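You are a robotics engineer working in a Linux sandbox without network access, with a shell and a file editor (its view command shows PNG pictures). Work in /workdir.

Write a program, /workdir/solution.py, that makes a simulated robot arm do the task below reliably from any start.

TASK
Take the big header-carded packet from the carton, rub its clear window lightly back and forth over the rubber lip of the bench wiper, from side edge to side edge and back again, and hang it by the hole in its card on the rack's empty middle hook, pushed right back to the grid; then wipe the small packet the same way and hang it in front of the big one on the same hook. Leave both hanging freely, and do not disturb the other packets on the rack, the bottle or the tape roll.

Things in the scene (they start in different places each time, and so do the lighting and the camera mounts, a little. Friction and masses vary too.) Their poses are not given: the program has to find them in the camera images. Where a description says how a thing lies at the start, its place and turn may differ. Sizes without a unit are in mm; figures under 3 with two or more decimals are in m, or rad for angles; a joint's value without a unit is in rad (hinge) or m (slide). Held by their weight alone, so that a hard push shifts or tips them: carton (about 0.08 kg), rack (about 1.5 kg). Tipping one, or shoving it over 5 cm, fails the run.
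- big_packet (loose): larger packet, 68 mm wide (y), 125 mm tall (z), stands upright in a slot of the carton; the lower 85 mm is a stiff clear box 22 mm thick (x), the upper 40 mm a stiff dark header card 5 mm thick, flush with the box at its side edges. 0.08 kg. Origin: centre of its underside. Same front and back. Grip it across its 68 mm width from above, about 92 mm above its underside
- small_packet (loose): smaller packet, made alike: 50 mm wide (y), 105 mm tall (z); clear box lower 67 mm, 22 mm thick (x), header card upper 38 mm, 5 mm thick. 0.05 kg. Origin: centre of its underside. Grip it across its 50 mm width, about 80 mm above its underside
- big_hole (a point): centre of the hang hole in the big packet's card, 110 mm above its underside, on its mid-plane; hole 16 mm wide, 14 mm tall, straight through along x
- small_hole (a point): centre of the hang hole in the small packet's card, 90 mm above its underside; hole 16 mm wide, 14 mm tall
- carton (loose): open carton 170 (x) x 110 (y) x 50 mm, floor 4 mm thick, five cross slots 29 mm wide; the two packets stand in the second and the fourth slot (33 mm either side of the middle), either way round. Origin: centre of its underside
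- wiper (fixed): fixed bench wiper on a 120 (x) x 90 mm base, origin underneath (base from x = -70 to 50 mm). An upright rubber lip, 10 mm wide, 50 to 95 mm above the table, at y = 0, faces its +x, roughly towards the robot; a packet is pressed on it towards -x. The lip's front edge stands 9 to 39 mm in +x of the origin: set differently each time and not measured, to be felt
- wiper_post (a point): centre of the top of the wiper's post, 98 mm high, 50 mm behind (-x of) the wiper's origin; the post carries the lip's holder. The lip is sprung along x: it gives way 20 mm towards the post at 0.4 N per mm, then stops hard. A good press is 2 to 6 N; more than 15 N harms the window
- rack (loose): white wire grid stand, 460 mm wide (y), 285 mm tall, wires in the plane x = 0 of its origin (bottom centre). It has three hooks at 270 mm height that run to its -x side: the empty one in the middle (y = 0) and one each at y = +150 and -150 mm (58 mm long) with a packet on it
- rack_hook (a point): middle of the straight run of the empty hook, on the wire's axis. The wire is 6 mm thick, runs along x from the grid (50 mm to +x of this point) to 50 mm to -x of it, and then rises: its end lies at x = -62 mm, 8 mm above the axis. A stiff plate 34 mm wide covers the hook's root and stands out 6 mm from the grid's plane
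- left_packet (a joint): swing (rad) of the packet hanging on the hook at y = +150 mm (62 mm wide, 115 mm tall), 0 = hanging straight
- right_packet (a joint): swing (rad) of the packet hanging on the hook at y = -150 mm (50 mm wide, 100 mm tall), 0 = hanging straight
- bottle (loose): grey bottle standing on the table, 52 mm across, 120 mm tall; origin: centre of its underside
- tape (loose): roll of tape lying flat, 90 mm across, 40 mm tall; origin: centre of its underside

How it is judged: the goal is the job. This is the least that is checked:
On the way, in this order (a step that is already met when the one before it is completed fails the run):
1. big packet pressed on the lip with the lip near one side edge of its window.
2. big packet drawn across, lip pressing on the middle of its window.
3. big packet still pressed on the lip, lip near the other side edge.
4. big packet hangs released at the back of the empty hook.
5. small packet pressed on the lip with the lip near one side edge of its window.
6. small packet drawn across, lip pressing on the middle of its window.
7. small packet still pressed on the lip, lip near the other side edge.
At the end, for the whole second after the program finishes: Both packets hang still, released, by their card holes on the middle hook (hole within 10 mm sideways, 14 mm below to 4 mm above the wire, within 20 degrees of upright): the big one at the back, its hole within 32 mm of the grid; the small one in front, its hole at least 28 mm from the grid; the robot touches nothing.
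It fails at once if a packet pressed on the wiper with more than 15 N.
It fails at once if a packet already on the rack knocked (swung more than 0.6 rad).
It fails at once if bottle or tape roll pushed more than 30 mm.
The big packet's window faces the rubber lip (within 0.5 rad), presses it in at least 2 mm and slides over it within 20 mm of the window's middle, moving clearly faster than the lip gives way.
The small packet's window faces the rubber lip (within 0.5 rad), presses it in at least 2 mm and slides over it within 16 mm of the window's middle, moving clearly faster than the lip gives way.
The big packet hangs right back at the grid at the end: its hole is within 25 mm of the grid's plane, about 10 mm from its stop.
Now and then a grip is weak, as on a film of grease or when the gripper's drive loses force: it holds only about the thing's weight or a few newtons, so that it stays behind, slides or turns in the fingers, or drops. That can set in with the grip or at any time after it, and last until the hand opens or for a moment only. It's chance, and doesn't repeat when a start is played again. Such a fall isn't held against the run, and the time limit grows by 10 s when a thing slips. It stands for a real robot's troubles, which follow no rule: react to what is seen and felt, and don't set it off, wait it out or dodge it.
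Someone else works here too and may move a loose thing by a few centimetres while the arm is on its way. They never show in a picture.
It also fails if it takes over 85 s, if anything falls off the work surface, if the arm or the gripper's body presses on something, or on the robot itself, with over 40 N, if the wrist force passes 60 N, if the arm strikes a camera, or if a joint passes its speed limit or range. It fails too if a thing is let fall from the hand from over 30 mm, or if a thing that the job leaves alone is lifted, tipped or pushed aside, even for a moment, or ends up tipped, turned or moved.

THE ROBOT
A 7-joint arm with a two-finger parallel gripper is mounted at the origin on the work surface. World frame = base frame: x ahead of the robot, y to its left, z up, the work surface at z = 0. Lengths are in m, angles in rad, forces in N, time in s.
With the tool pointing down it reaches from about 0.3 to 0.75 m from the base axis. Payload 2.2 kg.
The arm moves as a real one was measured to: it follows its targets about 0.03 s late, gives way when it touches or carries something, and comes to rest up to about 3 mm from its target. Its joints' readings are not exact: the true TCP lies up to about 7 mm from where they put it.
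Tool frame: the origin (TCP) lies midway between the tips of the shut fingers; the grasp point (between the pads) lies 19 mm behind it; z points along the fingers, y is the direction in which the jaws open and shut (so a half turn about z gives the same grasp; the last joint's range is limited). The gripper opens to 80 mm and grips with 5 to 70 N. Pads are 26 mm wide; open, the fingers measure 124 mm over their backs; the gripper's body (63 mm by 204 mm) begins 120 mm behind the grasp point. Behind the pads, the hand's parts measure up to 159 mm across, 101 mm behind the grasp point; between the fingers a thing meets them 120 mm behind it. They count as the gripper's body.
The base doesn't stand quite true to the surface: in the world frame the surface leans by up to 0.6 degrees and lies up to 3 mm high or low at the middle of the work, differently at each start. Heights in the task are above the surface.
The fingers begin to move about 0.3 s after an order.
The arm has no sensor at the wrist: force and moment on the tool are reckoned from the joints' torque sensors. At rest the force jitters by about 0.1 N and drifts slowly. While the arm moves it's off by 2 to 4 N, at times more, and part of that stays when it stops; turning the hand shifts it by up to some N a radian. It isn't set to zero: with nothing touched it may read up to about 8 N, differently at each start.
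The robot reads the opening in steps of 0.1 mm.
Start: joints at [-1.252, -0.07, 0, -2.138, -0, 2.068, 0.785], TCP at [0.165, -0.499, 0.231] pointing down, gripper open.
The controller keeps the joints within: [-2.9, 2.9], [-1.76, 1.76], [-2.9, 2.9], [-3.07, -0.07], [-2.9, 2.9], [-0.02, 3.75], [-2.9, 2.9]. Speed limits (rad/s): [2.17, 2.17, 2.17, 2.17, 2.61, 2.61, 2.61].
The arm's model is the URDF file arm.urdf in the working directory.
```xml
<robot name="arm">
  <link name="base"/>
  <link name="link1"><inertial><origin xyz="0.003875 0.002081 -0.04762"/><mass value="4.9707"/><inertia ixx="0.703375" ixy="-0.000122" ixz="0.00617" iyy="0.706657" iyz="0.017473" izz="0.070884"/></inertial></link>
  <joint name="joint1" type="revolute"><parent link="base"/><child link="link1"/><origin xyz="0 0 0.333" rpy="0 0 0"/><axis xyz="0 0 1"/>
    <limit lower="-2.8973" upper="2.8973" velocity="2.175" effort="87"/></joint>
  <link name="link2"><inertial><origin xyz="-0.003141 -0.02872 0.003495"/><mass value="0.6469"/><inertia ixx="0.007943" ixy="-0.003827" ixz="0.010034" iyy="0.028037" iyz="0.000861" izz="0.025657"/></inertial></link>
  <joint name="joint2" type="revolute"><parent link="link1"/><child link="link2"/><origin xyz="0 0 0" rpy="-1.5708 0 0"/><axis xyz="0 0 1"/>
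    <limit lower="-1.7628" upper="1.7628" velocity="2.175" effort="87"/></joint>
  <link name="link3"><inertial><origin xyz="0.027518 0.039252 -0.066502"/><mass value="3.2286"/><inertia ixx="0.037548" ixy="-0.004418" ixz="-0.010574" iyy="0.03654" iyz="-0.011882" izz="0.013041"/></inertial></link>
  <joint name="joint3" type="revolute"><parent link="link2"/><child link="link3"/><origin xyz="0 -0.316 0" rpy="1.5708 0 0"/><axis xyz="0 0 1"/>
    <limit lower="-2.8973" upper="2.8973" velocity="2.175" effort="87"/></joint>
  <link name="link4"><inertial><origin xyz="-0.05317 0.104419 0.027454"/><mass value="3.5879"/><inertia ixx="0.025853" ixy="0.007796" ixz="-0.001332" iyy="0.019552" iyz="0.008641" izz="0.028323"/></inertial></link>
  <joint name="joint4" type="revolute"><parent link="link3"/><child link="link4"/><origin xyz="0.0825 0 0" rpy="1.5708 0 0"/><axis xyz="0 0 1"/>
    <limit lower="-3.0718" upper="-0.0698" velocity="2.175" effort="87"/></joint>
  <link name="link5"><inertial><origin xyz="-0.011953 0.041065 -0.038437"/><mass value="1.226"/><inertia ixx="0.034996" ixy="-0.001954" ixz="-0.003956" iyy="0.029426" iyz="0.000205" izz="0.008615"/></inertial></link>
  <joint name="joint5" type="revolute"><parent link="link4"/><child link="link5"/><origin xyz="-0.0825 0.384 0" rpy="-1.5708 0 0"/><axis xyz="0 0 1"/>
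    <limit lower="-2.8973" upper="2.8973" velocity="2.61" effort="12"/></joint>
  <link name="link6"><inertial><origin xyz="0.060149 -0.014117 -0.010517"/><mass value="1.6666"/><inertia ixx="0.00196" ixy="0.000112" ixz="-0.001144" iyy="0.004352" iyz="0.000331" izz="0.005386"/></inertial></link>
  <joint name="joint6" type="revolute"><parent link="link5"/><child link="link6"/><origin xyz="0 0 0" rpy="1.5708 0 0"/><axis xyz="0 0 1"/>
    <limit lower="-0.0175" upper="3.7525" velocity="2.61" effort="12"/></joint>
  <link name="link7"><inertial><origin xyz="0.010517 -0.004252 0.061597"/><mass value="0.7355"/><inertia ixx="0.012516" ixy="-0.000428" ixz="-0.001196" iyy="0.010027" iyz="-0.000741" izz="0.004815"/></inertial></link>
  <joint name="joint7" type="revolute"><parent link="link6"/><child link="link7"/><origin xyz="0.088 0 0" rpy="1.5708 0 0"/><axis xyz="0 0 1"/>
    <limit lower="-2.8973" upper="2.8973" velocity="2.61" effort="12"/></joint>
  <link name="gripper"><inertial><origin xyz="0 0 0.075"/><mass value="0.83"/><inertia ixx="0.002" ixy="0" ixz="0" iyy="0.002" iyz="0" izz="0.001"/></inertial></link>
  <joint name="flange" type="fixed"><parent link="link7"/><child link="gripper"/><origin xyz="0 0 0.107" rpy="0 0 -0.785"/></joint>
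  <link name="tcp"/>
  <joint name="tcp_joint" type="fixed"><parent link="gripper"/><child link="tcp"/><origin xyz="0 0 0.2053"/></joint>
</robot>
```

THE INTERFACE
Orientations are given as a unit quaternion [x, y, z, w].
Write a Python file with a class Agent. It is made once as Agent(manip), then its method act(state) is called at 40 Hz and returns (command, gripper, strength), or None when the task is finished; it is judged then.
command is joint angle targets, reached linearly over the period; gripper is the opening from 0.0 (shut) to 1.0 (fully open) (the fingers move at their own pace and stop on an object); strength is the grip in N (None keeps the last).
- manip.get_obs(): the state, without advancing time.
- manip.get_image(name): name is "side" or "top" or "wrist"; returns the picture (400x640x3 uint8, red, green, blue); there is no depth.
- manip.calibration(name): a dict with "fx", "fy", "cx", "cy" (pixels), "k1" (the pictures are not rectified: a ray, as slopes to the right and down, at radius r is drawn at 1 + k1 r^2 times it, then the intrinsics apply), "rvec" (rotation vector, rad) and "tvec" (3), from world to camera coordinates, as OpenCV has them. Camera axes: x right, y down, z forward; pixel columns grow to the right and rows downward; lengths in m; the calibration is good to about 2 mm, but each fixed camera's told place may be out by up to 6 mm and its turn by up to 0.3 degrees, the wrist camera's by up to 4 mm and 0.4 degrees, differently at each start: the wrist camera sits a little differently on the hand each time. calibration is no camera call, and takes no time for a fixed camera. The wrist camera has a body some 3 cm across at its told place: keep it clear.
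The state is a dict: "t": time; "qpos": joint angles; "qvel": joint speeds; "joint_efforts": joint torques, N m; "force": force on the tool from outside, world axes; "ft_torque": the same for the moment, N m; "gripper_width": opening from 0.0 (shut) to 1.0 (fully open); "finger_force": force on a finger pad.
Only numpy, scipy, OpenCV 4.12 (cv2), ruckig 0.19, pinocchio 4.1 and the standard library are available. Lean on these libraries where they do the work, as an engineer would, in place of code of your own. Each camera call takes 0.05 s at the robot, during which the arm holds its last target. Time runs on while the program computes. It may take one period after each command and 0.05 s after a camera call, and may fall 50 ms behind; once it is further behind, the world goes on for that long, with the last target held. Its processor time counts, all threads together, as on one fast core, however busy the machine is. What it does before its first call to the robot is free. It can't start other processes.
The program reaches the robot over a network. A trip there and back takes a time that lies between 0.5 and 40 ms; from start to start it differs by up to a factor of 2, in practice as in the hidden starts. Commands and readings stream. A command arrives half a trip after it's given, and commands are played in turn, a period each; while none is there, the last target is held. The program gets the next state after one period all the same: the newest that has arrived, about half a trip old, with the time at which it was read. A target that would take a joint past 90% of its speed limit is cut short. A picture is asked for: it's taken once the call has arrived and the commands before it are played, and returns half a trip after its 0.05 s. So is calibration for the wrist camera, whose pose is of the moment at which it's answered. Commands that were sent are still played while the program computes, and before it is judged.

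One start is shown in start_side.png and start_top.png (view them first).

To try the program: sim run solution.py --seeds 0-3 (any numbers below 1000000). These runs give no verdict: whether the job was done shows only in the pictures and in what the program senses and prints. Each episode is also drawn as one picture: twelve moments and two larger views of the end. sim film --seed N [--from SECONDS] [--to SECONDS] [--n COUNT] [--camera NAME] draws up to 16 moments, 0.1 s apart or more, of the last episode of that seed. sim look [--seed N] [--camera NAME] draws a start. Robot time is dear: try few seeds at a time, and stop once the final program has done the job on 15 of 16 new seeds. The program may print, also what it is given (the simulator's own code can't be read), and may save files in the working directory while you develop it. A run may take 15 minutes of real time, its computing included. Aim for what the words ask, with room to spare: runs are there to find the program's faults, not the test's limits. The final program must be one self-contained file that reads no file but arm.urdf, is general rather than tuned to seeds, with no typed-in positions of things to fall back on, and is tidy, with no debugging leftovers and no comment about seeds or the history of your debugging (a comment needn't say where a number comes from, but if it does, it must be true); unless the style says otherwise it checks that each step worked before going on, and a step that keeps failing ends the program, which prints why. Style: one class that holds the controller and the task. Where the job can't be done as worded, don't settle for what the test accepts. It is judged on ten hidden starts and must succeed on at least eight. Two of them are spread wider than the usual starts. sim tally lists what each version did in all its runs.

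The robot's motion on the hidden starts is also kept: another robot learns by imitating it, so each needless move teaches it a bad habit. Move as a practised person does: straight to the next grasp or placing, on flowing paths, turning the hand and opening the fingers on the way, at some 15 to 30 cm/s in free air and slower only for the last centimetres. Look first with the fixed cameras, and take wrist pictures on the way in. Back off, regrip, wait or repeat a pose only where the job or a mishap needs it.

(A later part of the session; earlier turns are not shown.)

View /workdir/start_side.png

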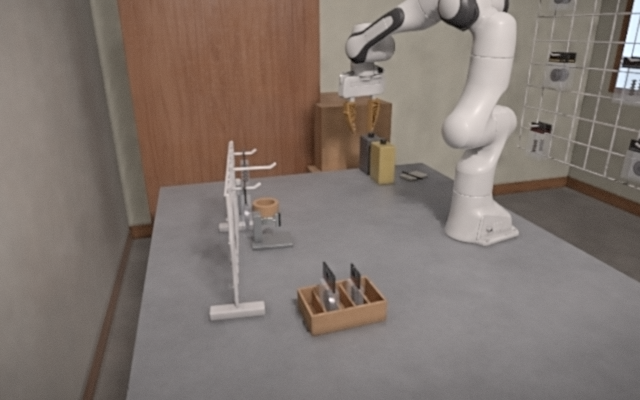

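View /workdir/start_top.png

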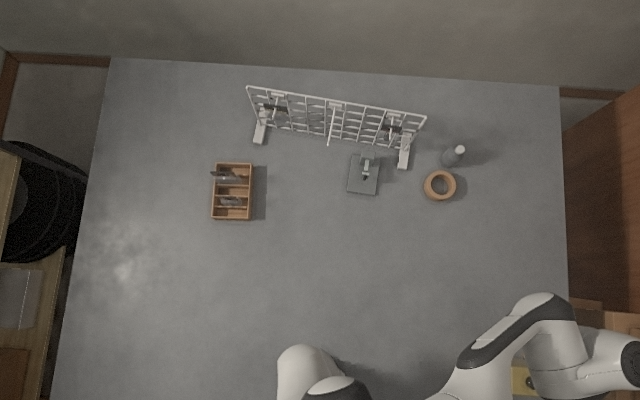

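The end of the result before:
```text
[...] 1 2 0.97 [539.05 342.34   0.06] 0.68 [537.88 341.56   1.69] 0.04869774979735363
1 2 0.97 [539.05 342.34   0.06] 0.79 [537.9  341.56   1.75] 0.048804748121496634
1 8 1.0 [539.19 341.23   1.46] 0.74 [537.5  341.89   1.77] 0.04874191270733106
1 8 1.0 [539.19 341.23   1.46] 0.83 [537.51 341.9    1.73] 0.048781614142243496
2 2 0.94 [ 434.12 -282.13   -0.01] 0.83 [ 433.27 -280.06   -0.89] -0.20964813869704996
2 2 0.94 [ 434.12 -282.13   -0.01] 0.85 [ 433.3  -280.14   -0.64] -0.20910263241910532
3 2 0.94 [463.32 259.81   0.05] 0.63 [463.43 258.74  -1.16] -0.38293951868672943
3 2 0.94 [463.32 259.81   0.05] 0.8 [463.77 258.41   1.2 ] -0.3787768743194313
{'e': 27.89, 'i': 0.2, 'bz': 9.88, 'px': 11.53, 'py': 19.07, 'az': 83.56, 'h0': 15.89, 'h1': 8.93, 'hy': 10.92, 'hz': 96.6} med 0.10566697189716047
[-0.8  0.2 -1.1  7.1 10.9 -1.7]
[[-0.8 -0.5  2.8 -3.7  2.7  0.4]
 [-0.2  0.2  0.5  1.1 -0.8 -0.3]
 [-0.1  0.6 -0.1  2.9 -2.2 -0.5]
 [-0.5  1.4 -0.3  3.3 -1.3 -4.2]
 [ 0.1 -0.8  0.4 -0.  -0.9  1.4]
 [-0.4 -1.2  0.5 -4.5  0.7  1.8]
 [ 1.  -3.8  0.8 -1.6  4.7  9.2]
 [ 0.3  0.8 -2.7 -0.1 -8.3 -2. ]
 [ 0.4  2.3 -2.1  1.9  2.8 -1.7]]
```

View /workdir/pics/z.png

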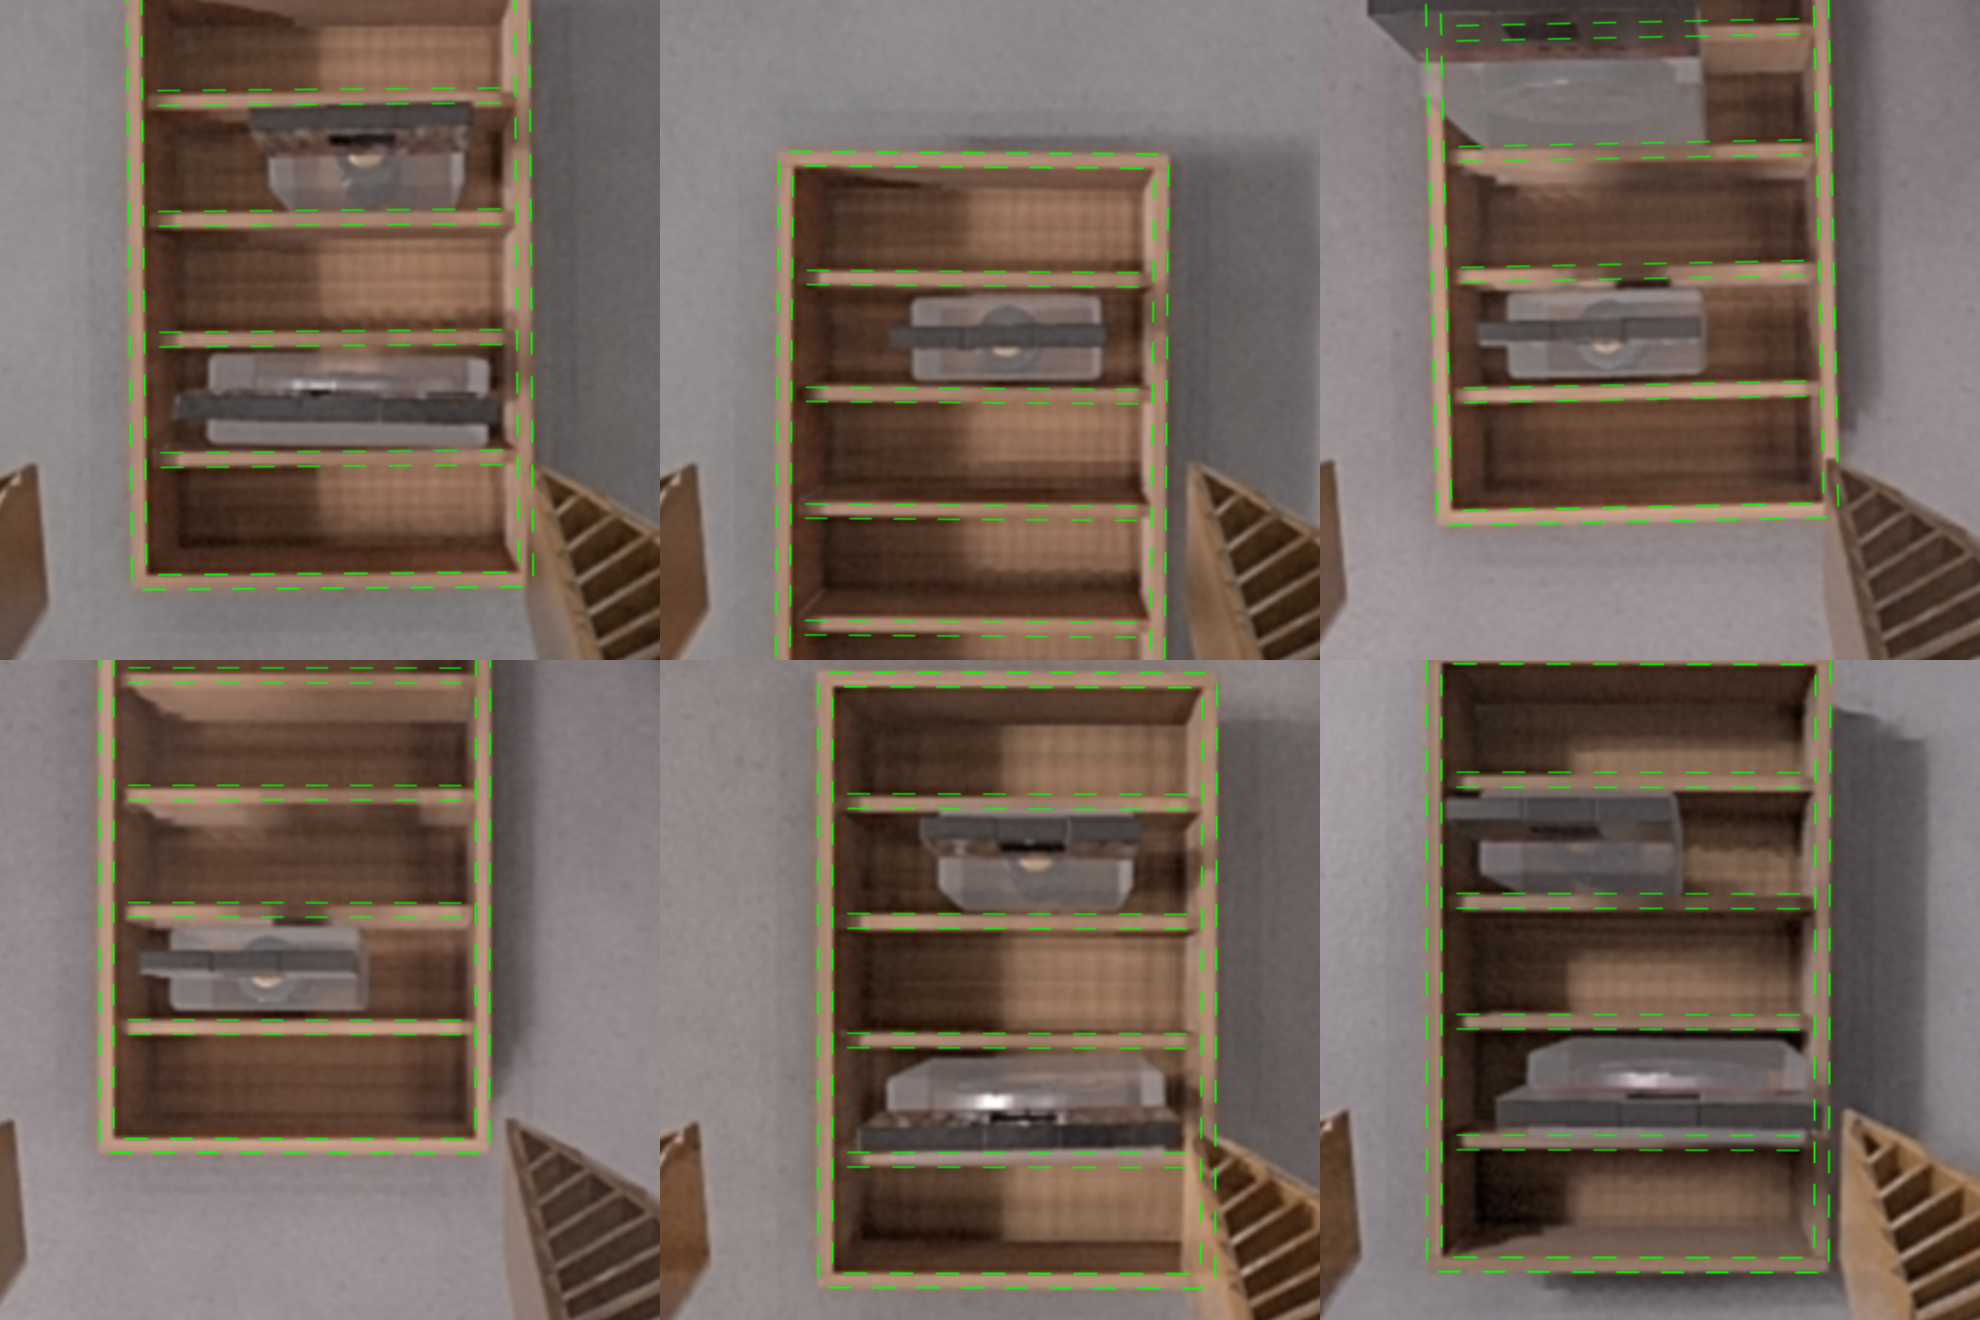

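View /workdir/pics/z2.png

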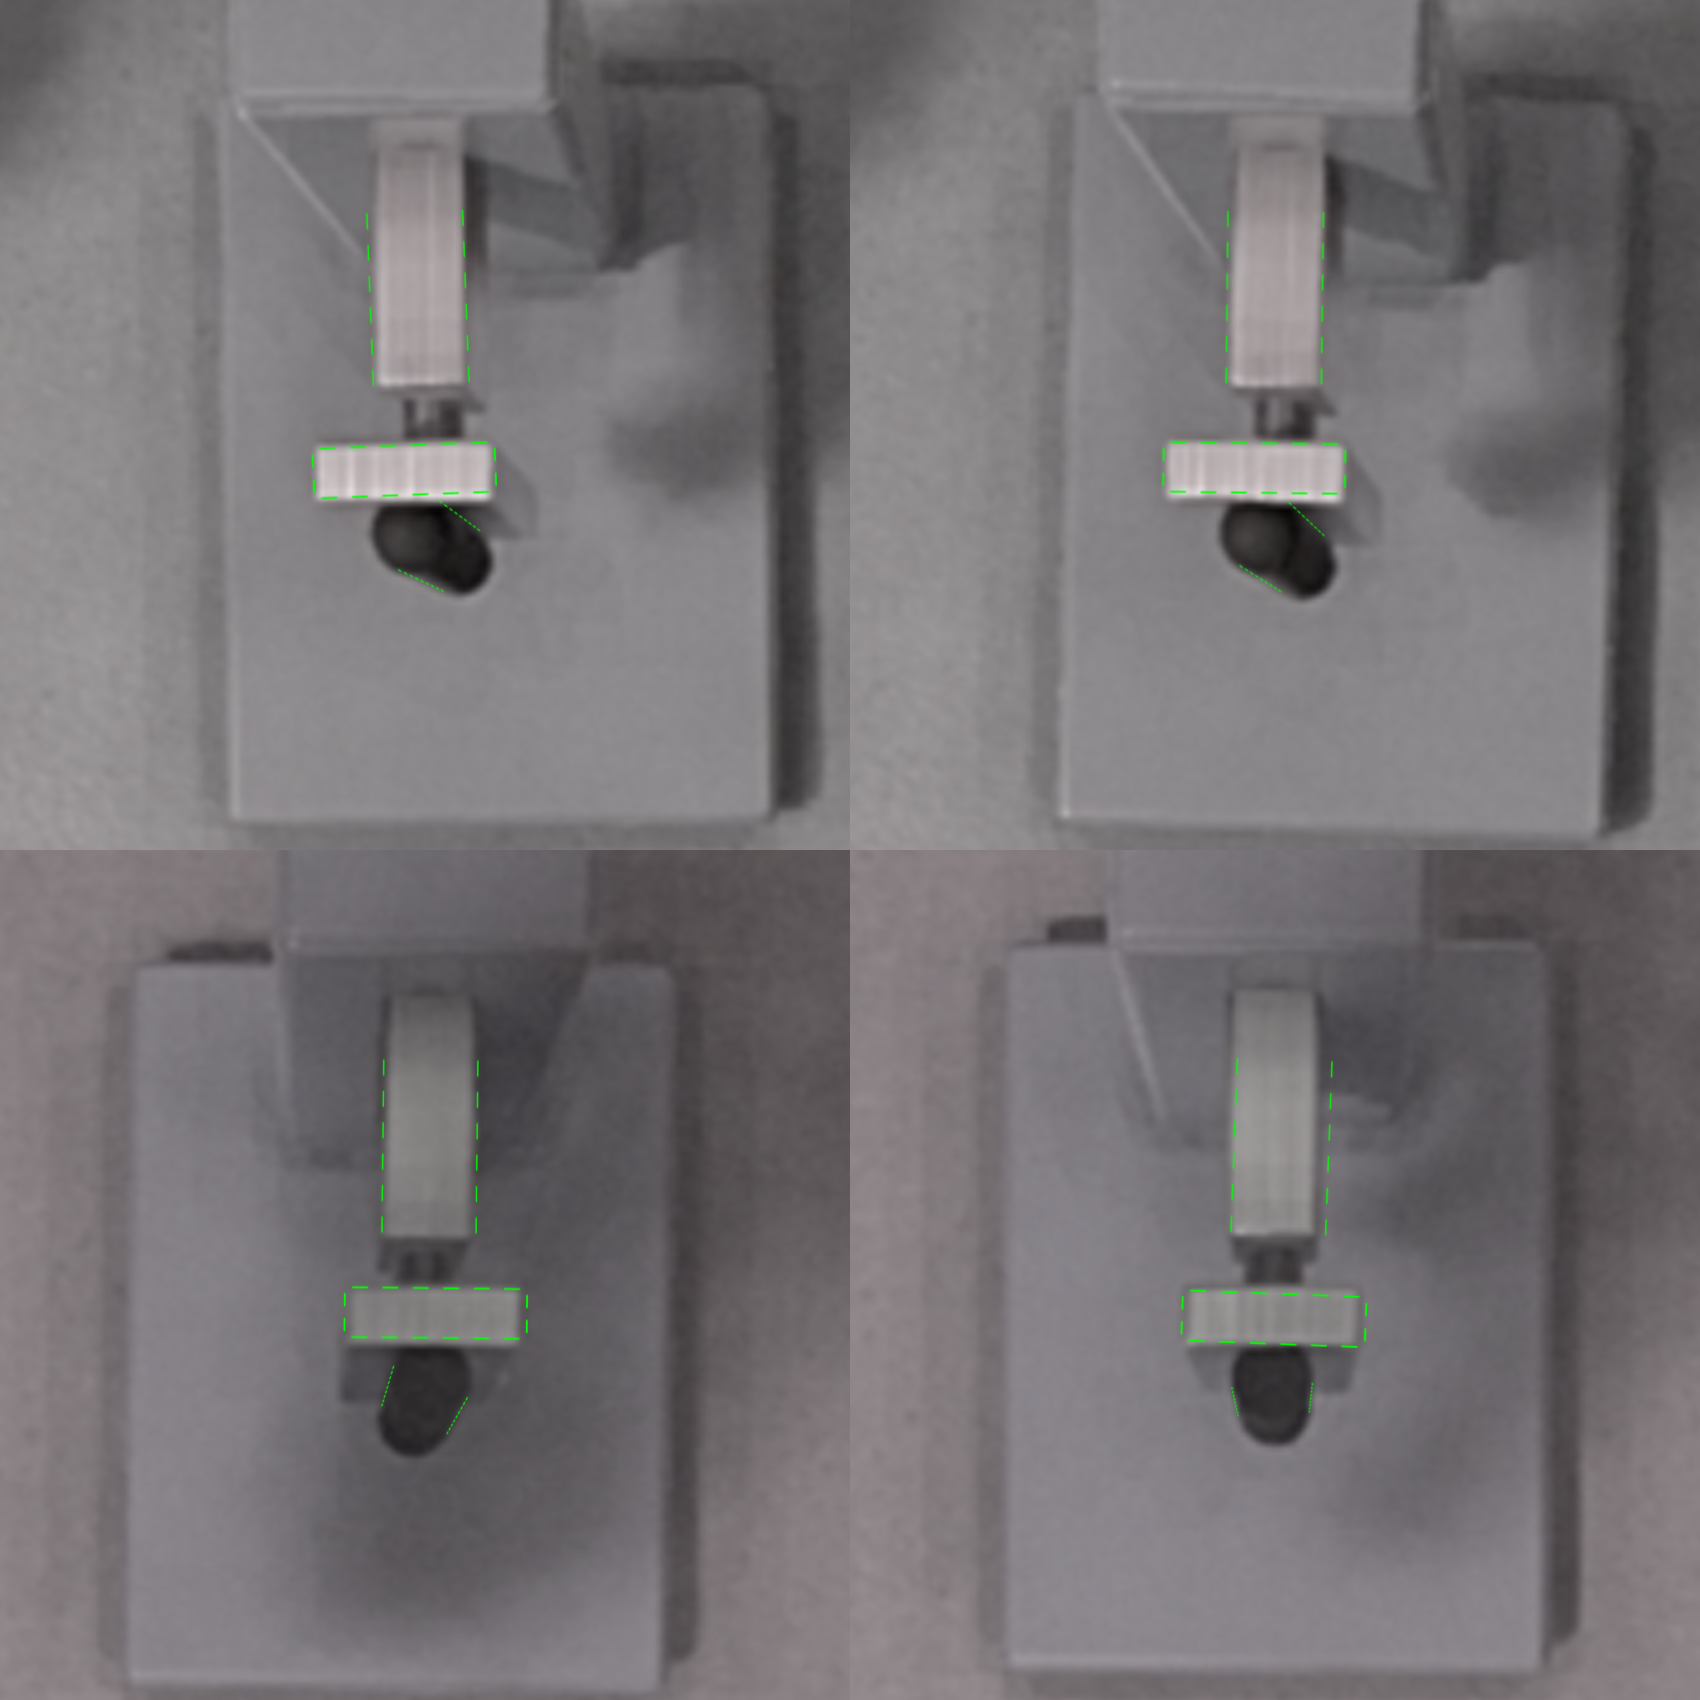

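```bash
cd /workdir/dev; python3 - <<'E'
s=open('task.py').read()
s=s[:s.index('PERIOD = 0.025')]
a=s.index('CARTON = model');b=s.index('WIPER_BASE')
s=s[:a]+'''CARTON_RIM = model(rectangle(-85, 85, -55, 55, 50, 1), 20)
CARTON = model(rectangle(-85, 85, -55, 55, 50) + rectangle(-81, 81, -51, 51, 50, -1)
               + [s for x in (-49.8, -16.6, 16.6, 49.8) for s in wire((x, -50, 50), (x, 50, 50), 2, 1)], 12)
'''+s[b:]
s=s.replace('rectangle(-70, 50, -45, 45, 9.5)','rectangle(-70, 50, -45, 45, 10)')
a=s.index('WIPER_HEAD = ');b=s.index('FINGERS')
s=s[:a]+'WIPER_HEAD = model(rectangle(-16, -9, -11, 11, 96.5, 1) + wire((-48, 0, 83.5), (-24, 0, 83.5), 5.5, 1), 4)\n'+s[b:]
s=s.replace("return frame(head[:3, 3], heading(base)), score","return base, score").replace('''    """The wiper's frame moved to the lip's front edge."""\n''','')
open('things.py','w').write(s)
E
cat >> things.py <<'E'
def sweep(reach, step):
    return np.arange(-reach, reach + step / 2, step)


def spot_carton(view, guess):
    """The carton in a wrist picture; it may have been moved since it was last seen."""
    orange = tinted(view, 0.15)
    for reach, turn in ((0.021, 0.0), (0.075, 0.4)):
        poses = flat_poses(guess[:3, 3], [sweep(reach, 0.004)] * 2, heading(guess) + sweep(turn, 0.05))
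        T, score = best_pose(orange, CARTON_RIM, poses, 0.004)
        if score > 0.85:
            break
    return fit(view, CARTON, T, [0.004, 0.004, 0.005, 0.005, 0.005, 0.03], (6, 3, 2, 2))


def spot_lip(view, wiper):
    """The wiper's frame, moved to the lip's front edge, from a wrist picture."""
    poses = flat_poses(at(wiper, 24)[:3, 3], [sweep(0.032, 0.002), sweep(0.022, 0.002)], [heading(wiper)])
    head = best_pose(view, WIPER_ROUGH, poses, 0.003)[0]
    poses = flat_poses(at(head, -24)[:3, 3], [sweep(0.018, 0.002), sweep(0.008, 0.002)], heading(wiper) + sweep(0.09, 0.03))
    base = best_pose(view, WIPER_BASE, poses, 0.002)[0]
    base = fit(view, WIPER_BASE, base, [0.004, 0.004, 0.002, 0.005, 0.005, 0.03], (3, 2))[0]
    return fit(view, WIPER_HEAD, frame(head[:3, 3], heading(base)), [0.003, 0.003, 0.0005, 0.002, 0.002, 0.003], (4, 3, 2))


def spot_rack(view, guess):
    """The rack in a wrist picture; it may have been moved since it was last seen."""
    for reach, turn in ((0.018, 0.0), (0.06, 0.2)):
        poses = flat_poses(guess[:3, 3], [sweep(reach, 0.003)] * 2, heading(guess) + sweep(turn, 0.04))
        T = best_pose(view, RACK_ROUGH, poses, 0.003)[0]
        T, share = fit(view, RACK, T, [0.005, 0.005, 0.005, 0.01, 0.01, 0.02], (8, 6, 4, 2, 2))
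        if share > 0.5:
            break
    return T, share


def held_card(packet, gap):
    """What shows of a gripped card's top: its rear edge, and its ends where they sink into the pads."""
    z = packet.height - packet.hole
    return model(wire((-2.5, gap / 2, z), (-2.5, -gap / 2, z), 0, -1)
                 + 4 * (wire((-2.3, -gap / 2, z), (0, -gap / 2, z), 0, -1) + wire((0, gap / 2, z), (-2.3, gap / 2, z), 0, -1)), 5)


E
python3 - <<'E'
s=open('/workdir/dev/things.py').read()
s=s.replace('RACK_EDGES =','''RACK_ROUGH = model(2 * wire((-50, 0, HOOK_HEIGHT), HOOK_BEND, 3, 1) + 3 * wire(HOOK_BEND, HOOK_TIP, 3, 1)
                   + 3 * wire((-114.7, 1.5, 279), (-114.7, -1.5, 279), 0, 1)
                   + [s for y in (-230, 230) for s in rectangle(-60, -10, y - 15, y + 15, 16, 1)], 17)
RACK_EDGES =''')
open('/workdir/dev/things.py','w').write(s)
E
cat > task.py <<'E'
PERIOD = 0.025
STROKE = 80  # the gripper's full opening, mm
STRENGTH = 60
FRICTION = np.array([1.3, 1.6, 0, 1.1, 3.0, 1.5, 3.5]) * 1e-3  # how far each moving joint trails its target, rad


def euler(T):
    return Rotation.from_matrix(T[:3, :3]).as_euler("ZYX")


class Agent:
    def __init__(self, manip):
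        self.manip = manip
        self.arm = pin.buildModelFromUrdf("arm.urdf")
        self.data = self.arm.createData()
        self.tcp = self.arm.getFrameId("tcp")
        self.opening, self.carried = 1.0, None
        self.lag, self.trim = 2.5, np.zeros(7)
        self.forces = deque(maxlen=40)
        self.script = self.job()

    def act(self, state):
        self.state = state
        self.forces.append(state["force"])
        try:
            return next(self.script), self.opening, STRENGTH
        except StopIteration:
            return None
        except RuntimeError as reason:
            print("Stopped:", reason)
            return None

    def forward(self, q):
        pin.framesForwardKinematics(self.arm, self.data, q)
        return self.data.oMf[self.tcp].homogeneous.copy()

    def inverse(self, T, q):
        q, free = q.copy(), [0, 1, 3, 4, 5, 6]
        for _ in range(3):
            now = self.forward(q)
            error = np.r_[T[:3, 3] - now[:3, 3], pin.log3(T[:3, :3] @ now[:3, :3].T)]
            J = pin.computeFrameJacobian(self.arm, self.data, q, self.tcp, pin.LOCAL_WORLD_ALIGNED)[:, free]
            q[free] += np.linalg.solve(J.T @ J + 1e-5 * np.eye(6), J.T @ error)
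        return np.clip(q, self.arm.lowerPositionLimit + 0.03, self.arm.upperPositionLimit - 0.03)

    def command(self, q):
        k = int(self.lag)
        step = self.sent[k] - self.sent[k + 1]
        error = self.sent[k] - (self.lag - k) * step - self.state["qpos"]
        self.lag = np.clip(self.lag + 0.05 * error @ step / (step @ step + 2e-4), 0.5, 5.0)
        self.trim = np.clip(self.trim + 0.07 * error / (1 + step @ step / 0.015 ** 2), -0.01, 0.01)
        self.drag += 0.5 * (FRICTION * np.tanh((q - self.q) / 4e-4) - self.drag)
        self.sent.appendleft(q)
        self.q = q
        return q + self.trim + self.drag

    def here(self):
        return self.forward(self.q) @ self.hold

    def force(self, count=4):
        return np.mean(list(self.forces)[-count:], axis=0)

    def width(self):
        return self.state["gripper_width"] * STROKE

    def lost(self):
        return self.carried is not None and self.width() < self.carried.width - 10

    def move(self, legs, blend=0.6, grip=None, guard=None):
        points = np.array([np.r_[T[:3, 3], euler(T)] for T in [self.here()] + [T for T, _ in legs]])
        steps = np.diff(points, axis=0)
        spans = np.maximum(np.linalg.norm(steps[:, :3], axis=1) / [v for _, v in legs], np.linalg.norm(steps[:, 3:] * (1, 1.6, 1), axis=1) / 1.0)
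        times = np.r_[0, np.cumsum(spans + 1e-6)]
        window = np.hanning(round(blend / PERIOD) + 2)[1:-1]
        clock = np.arange(1 - len(window), times[-1] / PERIOD + len(window)) * PERIOD
        path = np.transpose([np.convolve(np.interp(clock, times, p), window / window.sum(), "valid") for p in points.T])
        unhold, end = np.linalg.inv(self.hold), len(path) - 1
        k, rate, clear = 0.0, 1.0, True
        while k < end and rate > 0:
            clear = clear and not self.lost() and not (guard and guard())
            if not clear:
                rate = max(0.0, rate - 1.5 * PERIOD ** 2 / (np.linalg.norm(path[int(k) + 1, :3] - path[int(k), :3]) + 1e-9))
            elif grip is not None and (end - k) * PERIOD < 0.3:
                self.opening = grip
            k = min(k + rate, end)
            p = path[int(k)] + k % 1 * (path[min(int(k) + 1, end)] - path[int(k)])
            goal = self.inverse(frame(p[:3], *p[3:]) @ unhold, self.q)
            count = int(np.max(np.abs(goal - self.q) / (0.8 * PERIOD * self.arm.velocityLimit))) + 1
            for q in np.linspace(self.q, goal, count + 1)[1:]:
                yield self.command(q)
        return clear

    def wait(self, seconds, until=lambda: False):
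        for _ in range(round(seconds / PERIOD)):
            if until():
                break
            yield self.command(self.q)

    def look(self):
        yield from self.wait(0.05)
        image = self.manip.get_image("wrist")
        self.state = self.manip.get_obs()
        self.sent.extendleft([self.q] * 3)
        return make_view(image, self.lens, self.forward(self.state["qpos"]) @ self.mount)

    def survey(self):
        top = make_view(self.manip.get_image("top"), self.manip.calibration("top"))
        self.lens = self.manip.calibration("wrist")
        wrist = make_view(self.manip.get_image("wrist"), self.lens)
        self.q, self.drag = self.state["qpos"].copy(), np.zeros(7)
        self.sent = deque([self.q] * 8, maxlen=8)
        wrist.pose = np.linalg.inv(self.forward(self.q)) @ wrist.pose
        seen, share = fit(tinted(wrist, 0.06), FINGERS, np.eye(4), [0.002] * 3 + [0.002] * 3, (12, 6, 3, 2))
        self.mount = np.linalg.inv(seen) @ wrist.pose
        self.rack, a = find_rack(top)
        self.carton, b = find_carton(top)
        self.wiper, c = find_wiper(top, self.rack)
        self.lip = at(self.wiper, 24)
        print('survey', np.round([share, a, b, c], 2), (seen[:3, 3] * 1e3).round(1))

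    def grasp_frame(self, packet, lean):
        """The packet's frame in the tool's when it is gripped upright with the hand leaning back."""
        back = 19 * np.sin(lean) + 13 * np.cos(lean) - 13.5
        tool = at(at(np.eye(4), -back, 0, packet.grip + 2 - packet.hole, -lean), z=-19) @ frame(roll=np.pi)
        return np.linalg.inv(tool)

    def route(self, start, goal, speed=0.28):
        legs = []
        for u in np.linspace(0, 1, 13)[1:-1]:
            p = (1 - u) * start[:3, 3] + u * goal[:3, 3]
            p[:2] *= max(1, 0.38 / np.hypot(*p[:2]))
            x, y, z = apply(np.linalg.inv(self.rack), p)
            p = apply(self.rack, (min(x, np.interp(abs(y), (0.1, 0.16, 0.24, 0.38), (-0.17, -0.135, -0.135, 0.05))), y, z))
            legs.append((frame(p, *((1 - u) * euler(start) + u * euler(goal))), speed))
        return legs + [(goal, speed)]

    def clearance(self, hand):
        p = apply(np.linalg.inv(hand) @ self.rack, RACK_EDGES)
        body = np.linalg.norm(np.maximum(np.abs(p - (0, 0, -0.19)) - (0.032, 0.102, 0.07), 0), axis=1)
        return min(body.min(), np.linalg.norm(p - self.mount[:3, 3], axis=1).min() - 0.01)

    def wipe_pose(self, packet, side, gap, lift=0, lip=None):
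        return at(self.lip if lip is None else lip, 11 + gap, side * (packet.width / 2 - 5), 76.5 + packet.hole - packet.box / 2 + lift) @ frame(yaw=-np.pi)

    def choose_lean(self, packet):
        poses = [self.wipe_pose(packet, side, -12) for side in (-1, 0, 1)] + [at(self.carton, x, 0, 4 + packet.hole) for x in (-33, 33)]
        for lean in np.arange(0.26, 0.62, 0.05):
            unhold = np.linalg.inv(self.grasp_frame(packet, lean))
            if min(self.clearance(T @ unhold) for T in poses) > 0.02:
                break
        print('lean %.2f %.3f' % (lean, min(self.clearance(T @ unhold) for T in poses)))
        return lean

    def pick(self, packet, away):
        away = [(T @ np.linalg.inv(self.hold), v) for T, v in away]
        self.hold = self.grasp_frame(packet, self.choose_lean(packet))
        away = [(T @ self.hold, v) for T, v in away]
        x = -60 if packet is BIG else self.small_slot - 35
        legs = away + self.route(away[-1][0] if away else self.here(), at(level(self.carton), x, -8, 120 + packet.hole))
        yield from self.move(legs, 0.7)
        view = yield from self.look()
        old = self.carton
        self.carton, share = spot_carton(view, self.carton)
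        ink = inked(view)
        if packet is BIG:
            scores = {s: find_in_slot(ink, BIG, self.carton, -s)[1] + find_in_slot(ink, SMALL, self.carton, s)[1] for s in (-33, 33)}
            self.small_slot = max(scores, key=scores.get)
            print('slots', np.round(list(scores.values()), 2))
        T, score = find_in_slot(ink, packet, self.carton, self.small_slot * (-1 if packet is BIG else 1))
        T, share2 = fit(ink, card_top(packet), T, [0.003, 0.003, 0.0003, 0.002, 0.002, 0.03], (3, 2))
        print('carton', np.round([share, score, share2], 2), ((self.carton - old)[:3, 3] * 1e3).round(1), round(heading(self.carton) - heading(old), 3))
        yield from self.move([(at(T, -12, 0, 75), 0.22), (at(T, 0, 0, 12), 0.18), (T, 0.08)], 0.5, grip=0.0)
        yield from self.wait(1.5, lambda: self.state["finger_force"] > STRENGTH / 2)
        x, y, z = apply(np.linalg.inv(self.forward(self.state["qpos"]) @ self.hold), T[:3, 3]) / MM
        self.hold = at(self.hold, x, 0, z)
        self.carried = packet
        print('grip', np.round([self.width(), self.state['finger_force'], x, y, z], 1))

    def held(self, view, packet):
        hand = view.pose @ np.linalg.inv(self.mount)
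        shape = held_card(packet, self.width() - 0.5)
        T, share = fit(inked(view), shape, hand @ self.hold, [0.003, 0.002, 0.004, 0.002, 0.002, 0.02], (8, 4, 2, 2))
        d = (np.linalg.inv(hand @ self.hold) @ T)[:3, 3] / MM
        T, share = fit(inked(view), shape, hand @ self.hold, [0.003, 0.002, 0.0001, 0.001, 0.001, 0.02], (8, 4, 2, 2))
        print('held %.1f %.2f' % (self.state['t'], share), d.round(1), ((np.linalg.inv(hand @ self.hold) @ T)[:3, 3] / MM).round(1), round(self.width(), 1), round(self.state['finger_force']))
        self.hold = np.linalg.inv(hand) @ T

    def wipe(self, packet):
        side = np.sign(apply(np.linalg.inv(self.lip), self.carton[:3, 3])[1])
        lifted = at(self.here(), 0, 0, 130)
        over = self.wipe_pose(packet, side, 60, 90)
        ok = yield from self.move([(lifted, 0.22)] + self.route(lifted, over) + [(self.wipe_pose(packet, side, 50, 35), 0.2)])
        if not ok:
            return False
        view = yield from self.look()
        self.held(view, packet)
        view.rows = (0, 230)
        old = self.lip
        self.lip, share = spot_lip(view, at(self.lip, -24))
        print('lip %.2f' % share, ((np.linalg.inv(old) @ self.lip)[:3, 3] / MM).round(1), round(heading(np.linalg.inv(old) @ self.lip), 3))
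        free = self.force(8)
        ok = yield from self.move([(self.wipe_pose(packet, side, 8), 0.15), (self.wipe_pose(packet, side, -10), 0.04)], 0.5)
        f = [(self.force(6) - free) @ self.lip[:3, 0]]
        def note():
            f.append((self.force(8) - free) @ self.lip[:3, 0])
        ok = ok and (yield from self.move([(self.wipe_pose(packet, -side, -10), 0.09)], 0.45, guard=note))
        ok = ok and (yield from self.move([(self.wipe_pose(packet, side, -10), 0.09)], 0.45, guard=note))
        print('press', np.round([f[0], min(f), np.mean(f), max(f)], 1))
        self.clear = self.wipe_pose(packet, side, 25)
        return ok

    def hang(self, packet):
        front = at(level(self.rack), -160, 0, 288)
        x, y, z = apply(np.linalg.inv(self.rack), self.clear[:3, 3]) / MM
        low = frame(apply(self.rack, np.array([min(x, -165), y, z + 25]) * MM), heading(self.clear))
        ok = yield from self.move([(self.clear, 0.12), (low, 0.2), (front, 0.25)], 0.6)
        if not ok:
            return False
        view = yield from self.look()
        self.held(view, packet)
        view.rows = (0, 230)
        old = self.rack
        self.rack, share = spot_rack(view, self.rack)
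        print('rack %.2f' % share, ((np.linalg.inv(old) @ self.rack)[:3, 3] / MM).round(1), (euler(self.rack) * 1e3).round())
        R = self.rack
        free = self.force(8)
        f = []
        def note():
            f.append((self.force(6) - free) @ R[:3, :3])
        ok = yield from self.move([(at(R, -126, 0, 282, 0.17), 0.1), (at(R, -112, 0, 277.5, 0.17), 0.04), (at(R, -100, 0, 270, 0.17), 0.04),
                              (at(R, -92, 0, 269.5, 0.17), 0.06), (at(R, -packet.hang - 8, 0, 269), 0.09), (at(R, -packet.hang, 0, 267.5), 0.04)], 0.45, guard=note)
        print('thread', np.min(f, 0).round(1), np.max(f, 0).round(1))
        if not ok:
            return False
        view = yield from self.look()
        self.held(view, packet)
        yield from self.probe(packet)
        self.opening, self.carried = 1.0, None
        yield from self.wait(1.0, lambda: self.width() > packet.width + 8)
        view = yield from self.look()
        return True

    def probe(self, packet):
        yield from ()

    def job(self):
        self.survey()
        self.hold, away = np.eye(4), []
        for packet in (BIG, SMALL):
            yield from self.pick(packet, away)
            if not ((yield from self.wipe(packet)) and (yield from self.hang(packet))):
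                print("LOST", self.state['t'])
                yield from self.wait(0.6)
                for c in ('top', 'side', 'wrist'):
                    self.manip.calibration(c), self.manip.get_image(c)
                return
            away = [(at(self.rack, -packet.hang - 35, 0, 325), 0.18), (at(self.rack, -130, 0, 335), 0.25)]
        yield from self.move(away[:1])
E
cat > build.sh <<'E'
cd /workdir/dev
(sed 's/^import numpy as np/import numpy as np\nimport pinocchio as pin/;s/^from types/from collections import deque\nfrom types/' vis.py; cat things.py task.py) > ../solution.py
E
cat > probe.py <<'E'
_A2=Agent
class Agent(_A2):
    def probe(s,packet):
        base=s.here();out=[]
        yield from s.move([(at(base,-12,0,2.5),.03)],.4)
        base0=base;base=s.here()
        for d in (-1,1):
            yield from s.wait(.3)
            f0=s.force(8)[2];rec=[]
            def g():
                rec.append((apply(np.linalg.inv(s.rack),(s.forward(s.state['qpos'])@s.hold)[:3,3])[2]*1e3-270,s.force(3)[2]-f0));return abs(rec[-1][1])>3
            yield from s.move([(at(base,0,0,d*9),.006)],.2,guard=g)
            out.append(rec[-1][0])
            yield from s.move([(base,.02)],.3)
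        print('PROBE',np.round(out,1),'centre %.1f'%np.mean(out))
        yield from s.move([(base0,.03)],.4)
E
sh build.sh; python3 go.py 2-5 dev/probe.py; python3 pl.py 2 0 22
```

View /workdir/pics/z.png

```text
seed 2: ran (42.98 s, 0.12 s of it while the program computed)
  peaks (forces smoothed over 0.04 s; joint_speed as a share of its limit): {'wrist_N': 6.58, 'joint_speed': 0.42}
  printed:
    survey [0.86 0.6  0.57 1.5 ] [-2.2  0.6  0.9]
    lean 0.26 0.054
    slots [1.32 1.89]
    carton [0.8  0.97 0.92] [-2.1 -4.2 -0.6] -0.001
    grip [65.  60.  -0.6  0.8 -1. ]
    held 6.2 0.76 [-0.5  0.5 -0.7] [-0.3  0.3  0. ] 65.0 60
    lip 0.41 [ 7.2  2.8 -0. ] 0.012
    press [5.  3.6 4.7 5.6]
    held 11.5 0.76 [-0.3  0.3 -1.1] [-0.   0.4 -0. ] 65.0 60
    rack 0.70 [-2.3 -3.3  3.7] [-129.   -8.    2.]
    thread [-1.2 -0.8 -1.7] [ 1.4  0.4 -0.2]
    held 14.2 1.00 [-0.2 -0.1 -0.7] [-0.  -0.2 -0. ] 65.0 60
    PROBE [-6.3  2.6] centre -1.9
    lean 0.26 0.054
    carton [0.79 0.93 0.75] [-0.2 -0.5 -0.5] -0.002
    grip [46.8 60.  -0.4  0.1 -0.4]
    held 27.3 1.00 [-0.6  0.3 -0.4] [-0.5  0.3 -0. ] 46.8 60
    lip 0.86 [ 4.2 -0.2 -0. ] 0.0
    press [2.1 1.8 3.4 4.4]
    held 32.3 1.00 [-0.1  0.1 -0.9] [ 0.1  0.  -0. ] 46.8 60
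    rack 0.58 [ 0.1 -0.3  0.1] [-129.   -9.    2.]
    thread [-2.  -1.  -0.3] [1.3 0.3 1.3]
    held 34.5 0.94 [-0.1  0.  -0.4] [-0. -0. -0.] 46.8 60
    PROBE [-6.7  2. ] centre -2.4
seed 3: ran (45.31 s, 0.29 s of it while the program computed)
  peaks (forces smoothed over 0.04 s; joint_speed as a share of its limit): {'wrist_N': 5.47, 'joint_speed': 0.54}; upsets: ['rack was moved 25 mm at 7.3 s']
  printed:
    survey [1.   0.74 0.64 1.25] [ 0.6 -0.2 -0.4]
    lean 0.26 0.039
    slots [1.47 1.53]
    carton [0.75 0.77 0.62] [4.  6.4 1.2] 0.003
    grip [64.9 60.  -0.4 -0.7 -1. ]
    held 8.3 1.00 [-0.1  0.1 -1. ] [ 0.1 -0.  -0. ] 64.9 60
    lip 0.91 [ 2.4 -0.9 -0. ] -0.054
    press [3.  3.  3.6 4.3]
    held 13.5 1.00 [-0.1  0.2 -0.8] [ 0.   0.1 -0. ] 64.9 60
    rack 0.73 [-9.4 22.   6.6] [ 23. -18.   2.]
    thread [-1.7 -1.  -0.1] [1.  0.4 1.6]
    held 16.3 1.00 [-0.2  0.1 -0.7] [-0.  0. -0.] 64.9 60
    PROBE [-7.   1.7] centre -2.7
    lean 0.26 0.026
    carton [0.85 0.85 0.66] [ 0.4 -1.  -0.5] -0.001
    grip [46.7 60.  -0.4 -0.3 -0.6]
    held 29.5 1.00 [-0.4  0.3 -0.5] [-0.3  0.2 -0. ] 46.7 60
    lip 0.86 [-0.   0.2 -0. ] 0.001
    press [3.4 3.  3.7 4.6]
    held 34.5 1.00 [-0.1  0.1 -0.9] [ 0.  -0.1 -0. ] 46.7 60
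    rack 0.65 [ 0.   0.4 -0.1] [ 23. -16.   2.]
    thread [-2.2 -1.3 -0.8] [0.5 0.5 1.2]
    held 36.7 1.00 [-0.2  0.1 -0.6] [-0.1  0.  -0. ] 46.7 60
    PROBE [-7.8  1. ] centre -3.4
seed 4: ran (42.63 s, 0.14 s of it while the program computed)
  peaks (forces smoothed over 0.04 s; joint_speed as a share of its limit): {'wrist_N': 11.37, 'joint_speed': 0.43}
  printed:
    survey [0.86 0.84 0.6  1.39] [0.9 0.8 3.3]
    lean 0.31 0.024
    slots [1.61 1.62]
    carton [0.72 0.92 0.78] [ 6.  -9.1  5.7] 0.006
    grip [65.  60.  -0.4  0.7 -1.4]
    held 6.8 0.81 [-0.1  0.9  0.9] [-0.2  0.8  0. ] 65.0 60
    lip 0.95 [ 5.1 -0.7 -0. ] -0.042
    press [3.2 3.1 3.8 4.6]
    held 11.9 0.81 [0.3 0.1 1.1] [ 0.1 -0.   0. ] 65.0 60
    rack 0.69 [ 6.6 -4.1  7.3] [-127.    3.   -4.]
    thread [-2.2 -0.9 -0.4] [-0.   0.7  0.8]
    held 14.7 1.00 [0.1 0.1 0.9] [0.  0.1 0. ] 65.0 60
    PROBE [-6.9  2. ] centre -2.5
    lean 0.26 0.037
    carton [0.63 0.85 0.97] [ -0.4   2.1 -11.7] -0.002
    grip [47.3 60.  -0.2  0.3 -0.7]
    held 28.7 0.76 [-2.5  0.8  0.9] [-2.7  0.8  0. ] 47.3 60
    lip 1.00 [0.  0.1 0. ] -0.003
    press [4.  3.5 4.2 4.8]
    held 33.6 0.76 [ 0.1 -0.  -0. ] [ 0.1 -0.  -0. ] 47.3 60
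    rack 0.66 [ 0.3 -0.6 -0. ] [-127.   -2.   -4.]
    thread [-6.  -1.3 -5.7] [0.6 0.  3.3]
    held 35.9 0.76 [ 0. -0. -0.] [ 0. -0. -0.] 47.3 60
    PROBE [-0.   0.3] centre 0.1
seed 5: ran (45.59 s, 0.14 s of it while the program computed)
  peaks (forces smoothed over 0.04 s; joint_speed as a share of its limit): {'wrist_N': 5.77, 'joint_speed': 0.4}
  printed:
    survey [0.9  0.79 0.51 1.25] [3.6 1.2 1.6]
    lean 0.26 0.100
    slots [1.85 1.5 ]
    carton [0.81 0.94 0.68] [ 6.2 -7.4 -1.8] 0.001
    grip [64.9 60.  -0.1  0.4 -1.7]
    held 7.2 1.00 [-0.3  0.3  0.5] [-0.4  0.3  0. ] 64.9 60
    lip 0.55 [ 11.4 -10.4  -0. ] 0.061
    press [2.  2.  2.9 3.8]
    held 12.6 1.00 [ 0.1 -0.1  0.5] [-0. -0.  0.] 64.9 60
    rack 0.71 [ 6.4 -0.6  3.7] [-70.  -7.   8.]
    thread [-1.8 -0.9 -0.1] [1.6 0.3 1.8]
    held 15.4 1.00 [0.1 0.  0.5] [0. 0. 0.] 64.9 60
    PROBE [-5.9  3. ] centre -1.5
    lean 0.26 0.113
    carton [0.84 0.91 0.75] [-0.3 -0.3 -0.1] -0.0
    grip [46.8 60.  -0.5  0.2 -0.4]
    held 29.8 1.00 [-0.3  0.4 -0.1] [-0.3  0.3 -0. ] 46.8 60
    lip 0.77 [-0.1  2.6 -0. ] 0.075
    press [1.9 1.8 2.6 3.4]
    held 34.8 1.00 [-0.  -0.  -0.1] [ 0. -0. -0.] 46.8 60
    rack 0.67 [ 0.1 -0.2 -0.3] [-70.  -7.   8.]
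    thread [-0.9 -1.1 -0.3] [2.1 0.1 1.3]
    held 37.1 1.00 [-0.1  0.1 -0.2] [-0.  0. -0.] 46.8 60
    PROBE [-5.4  3.4] centre -1.0
seed 2 drawn, picture: /workdir/pics/film_27_2.png
seed 3 drawn, picture: /workdir/pics/film_27_3.png
seed 4 drawn, picture: /workdir/pics/film_27_4.png
seed 5 drawn, picture: /workdir/pics/film_27_5.png
4 run
```

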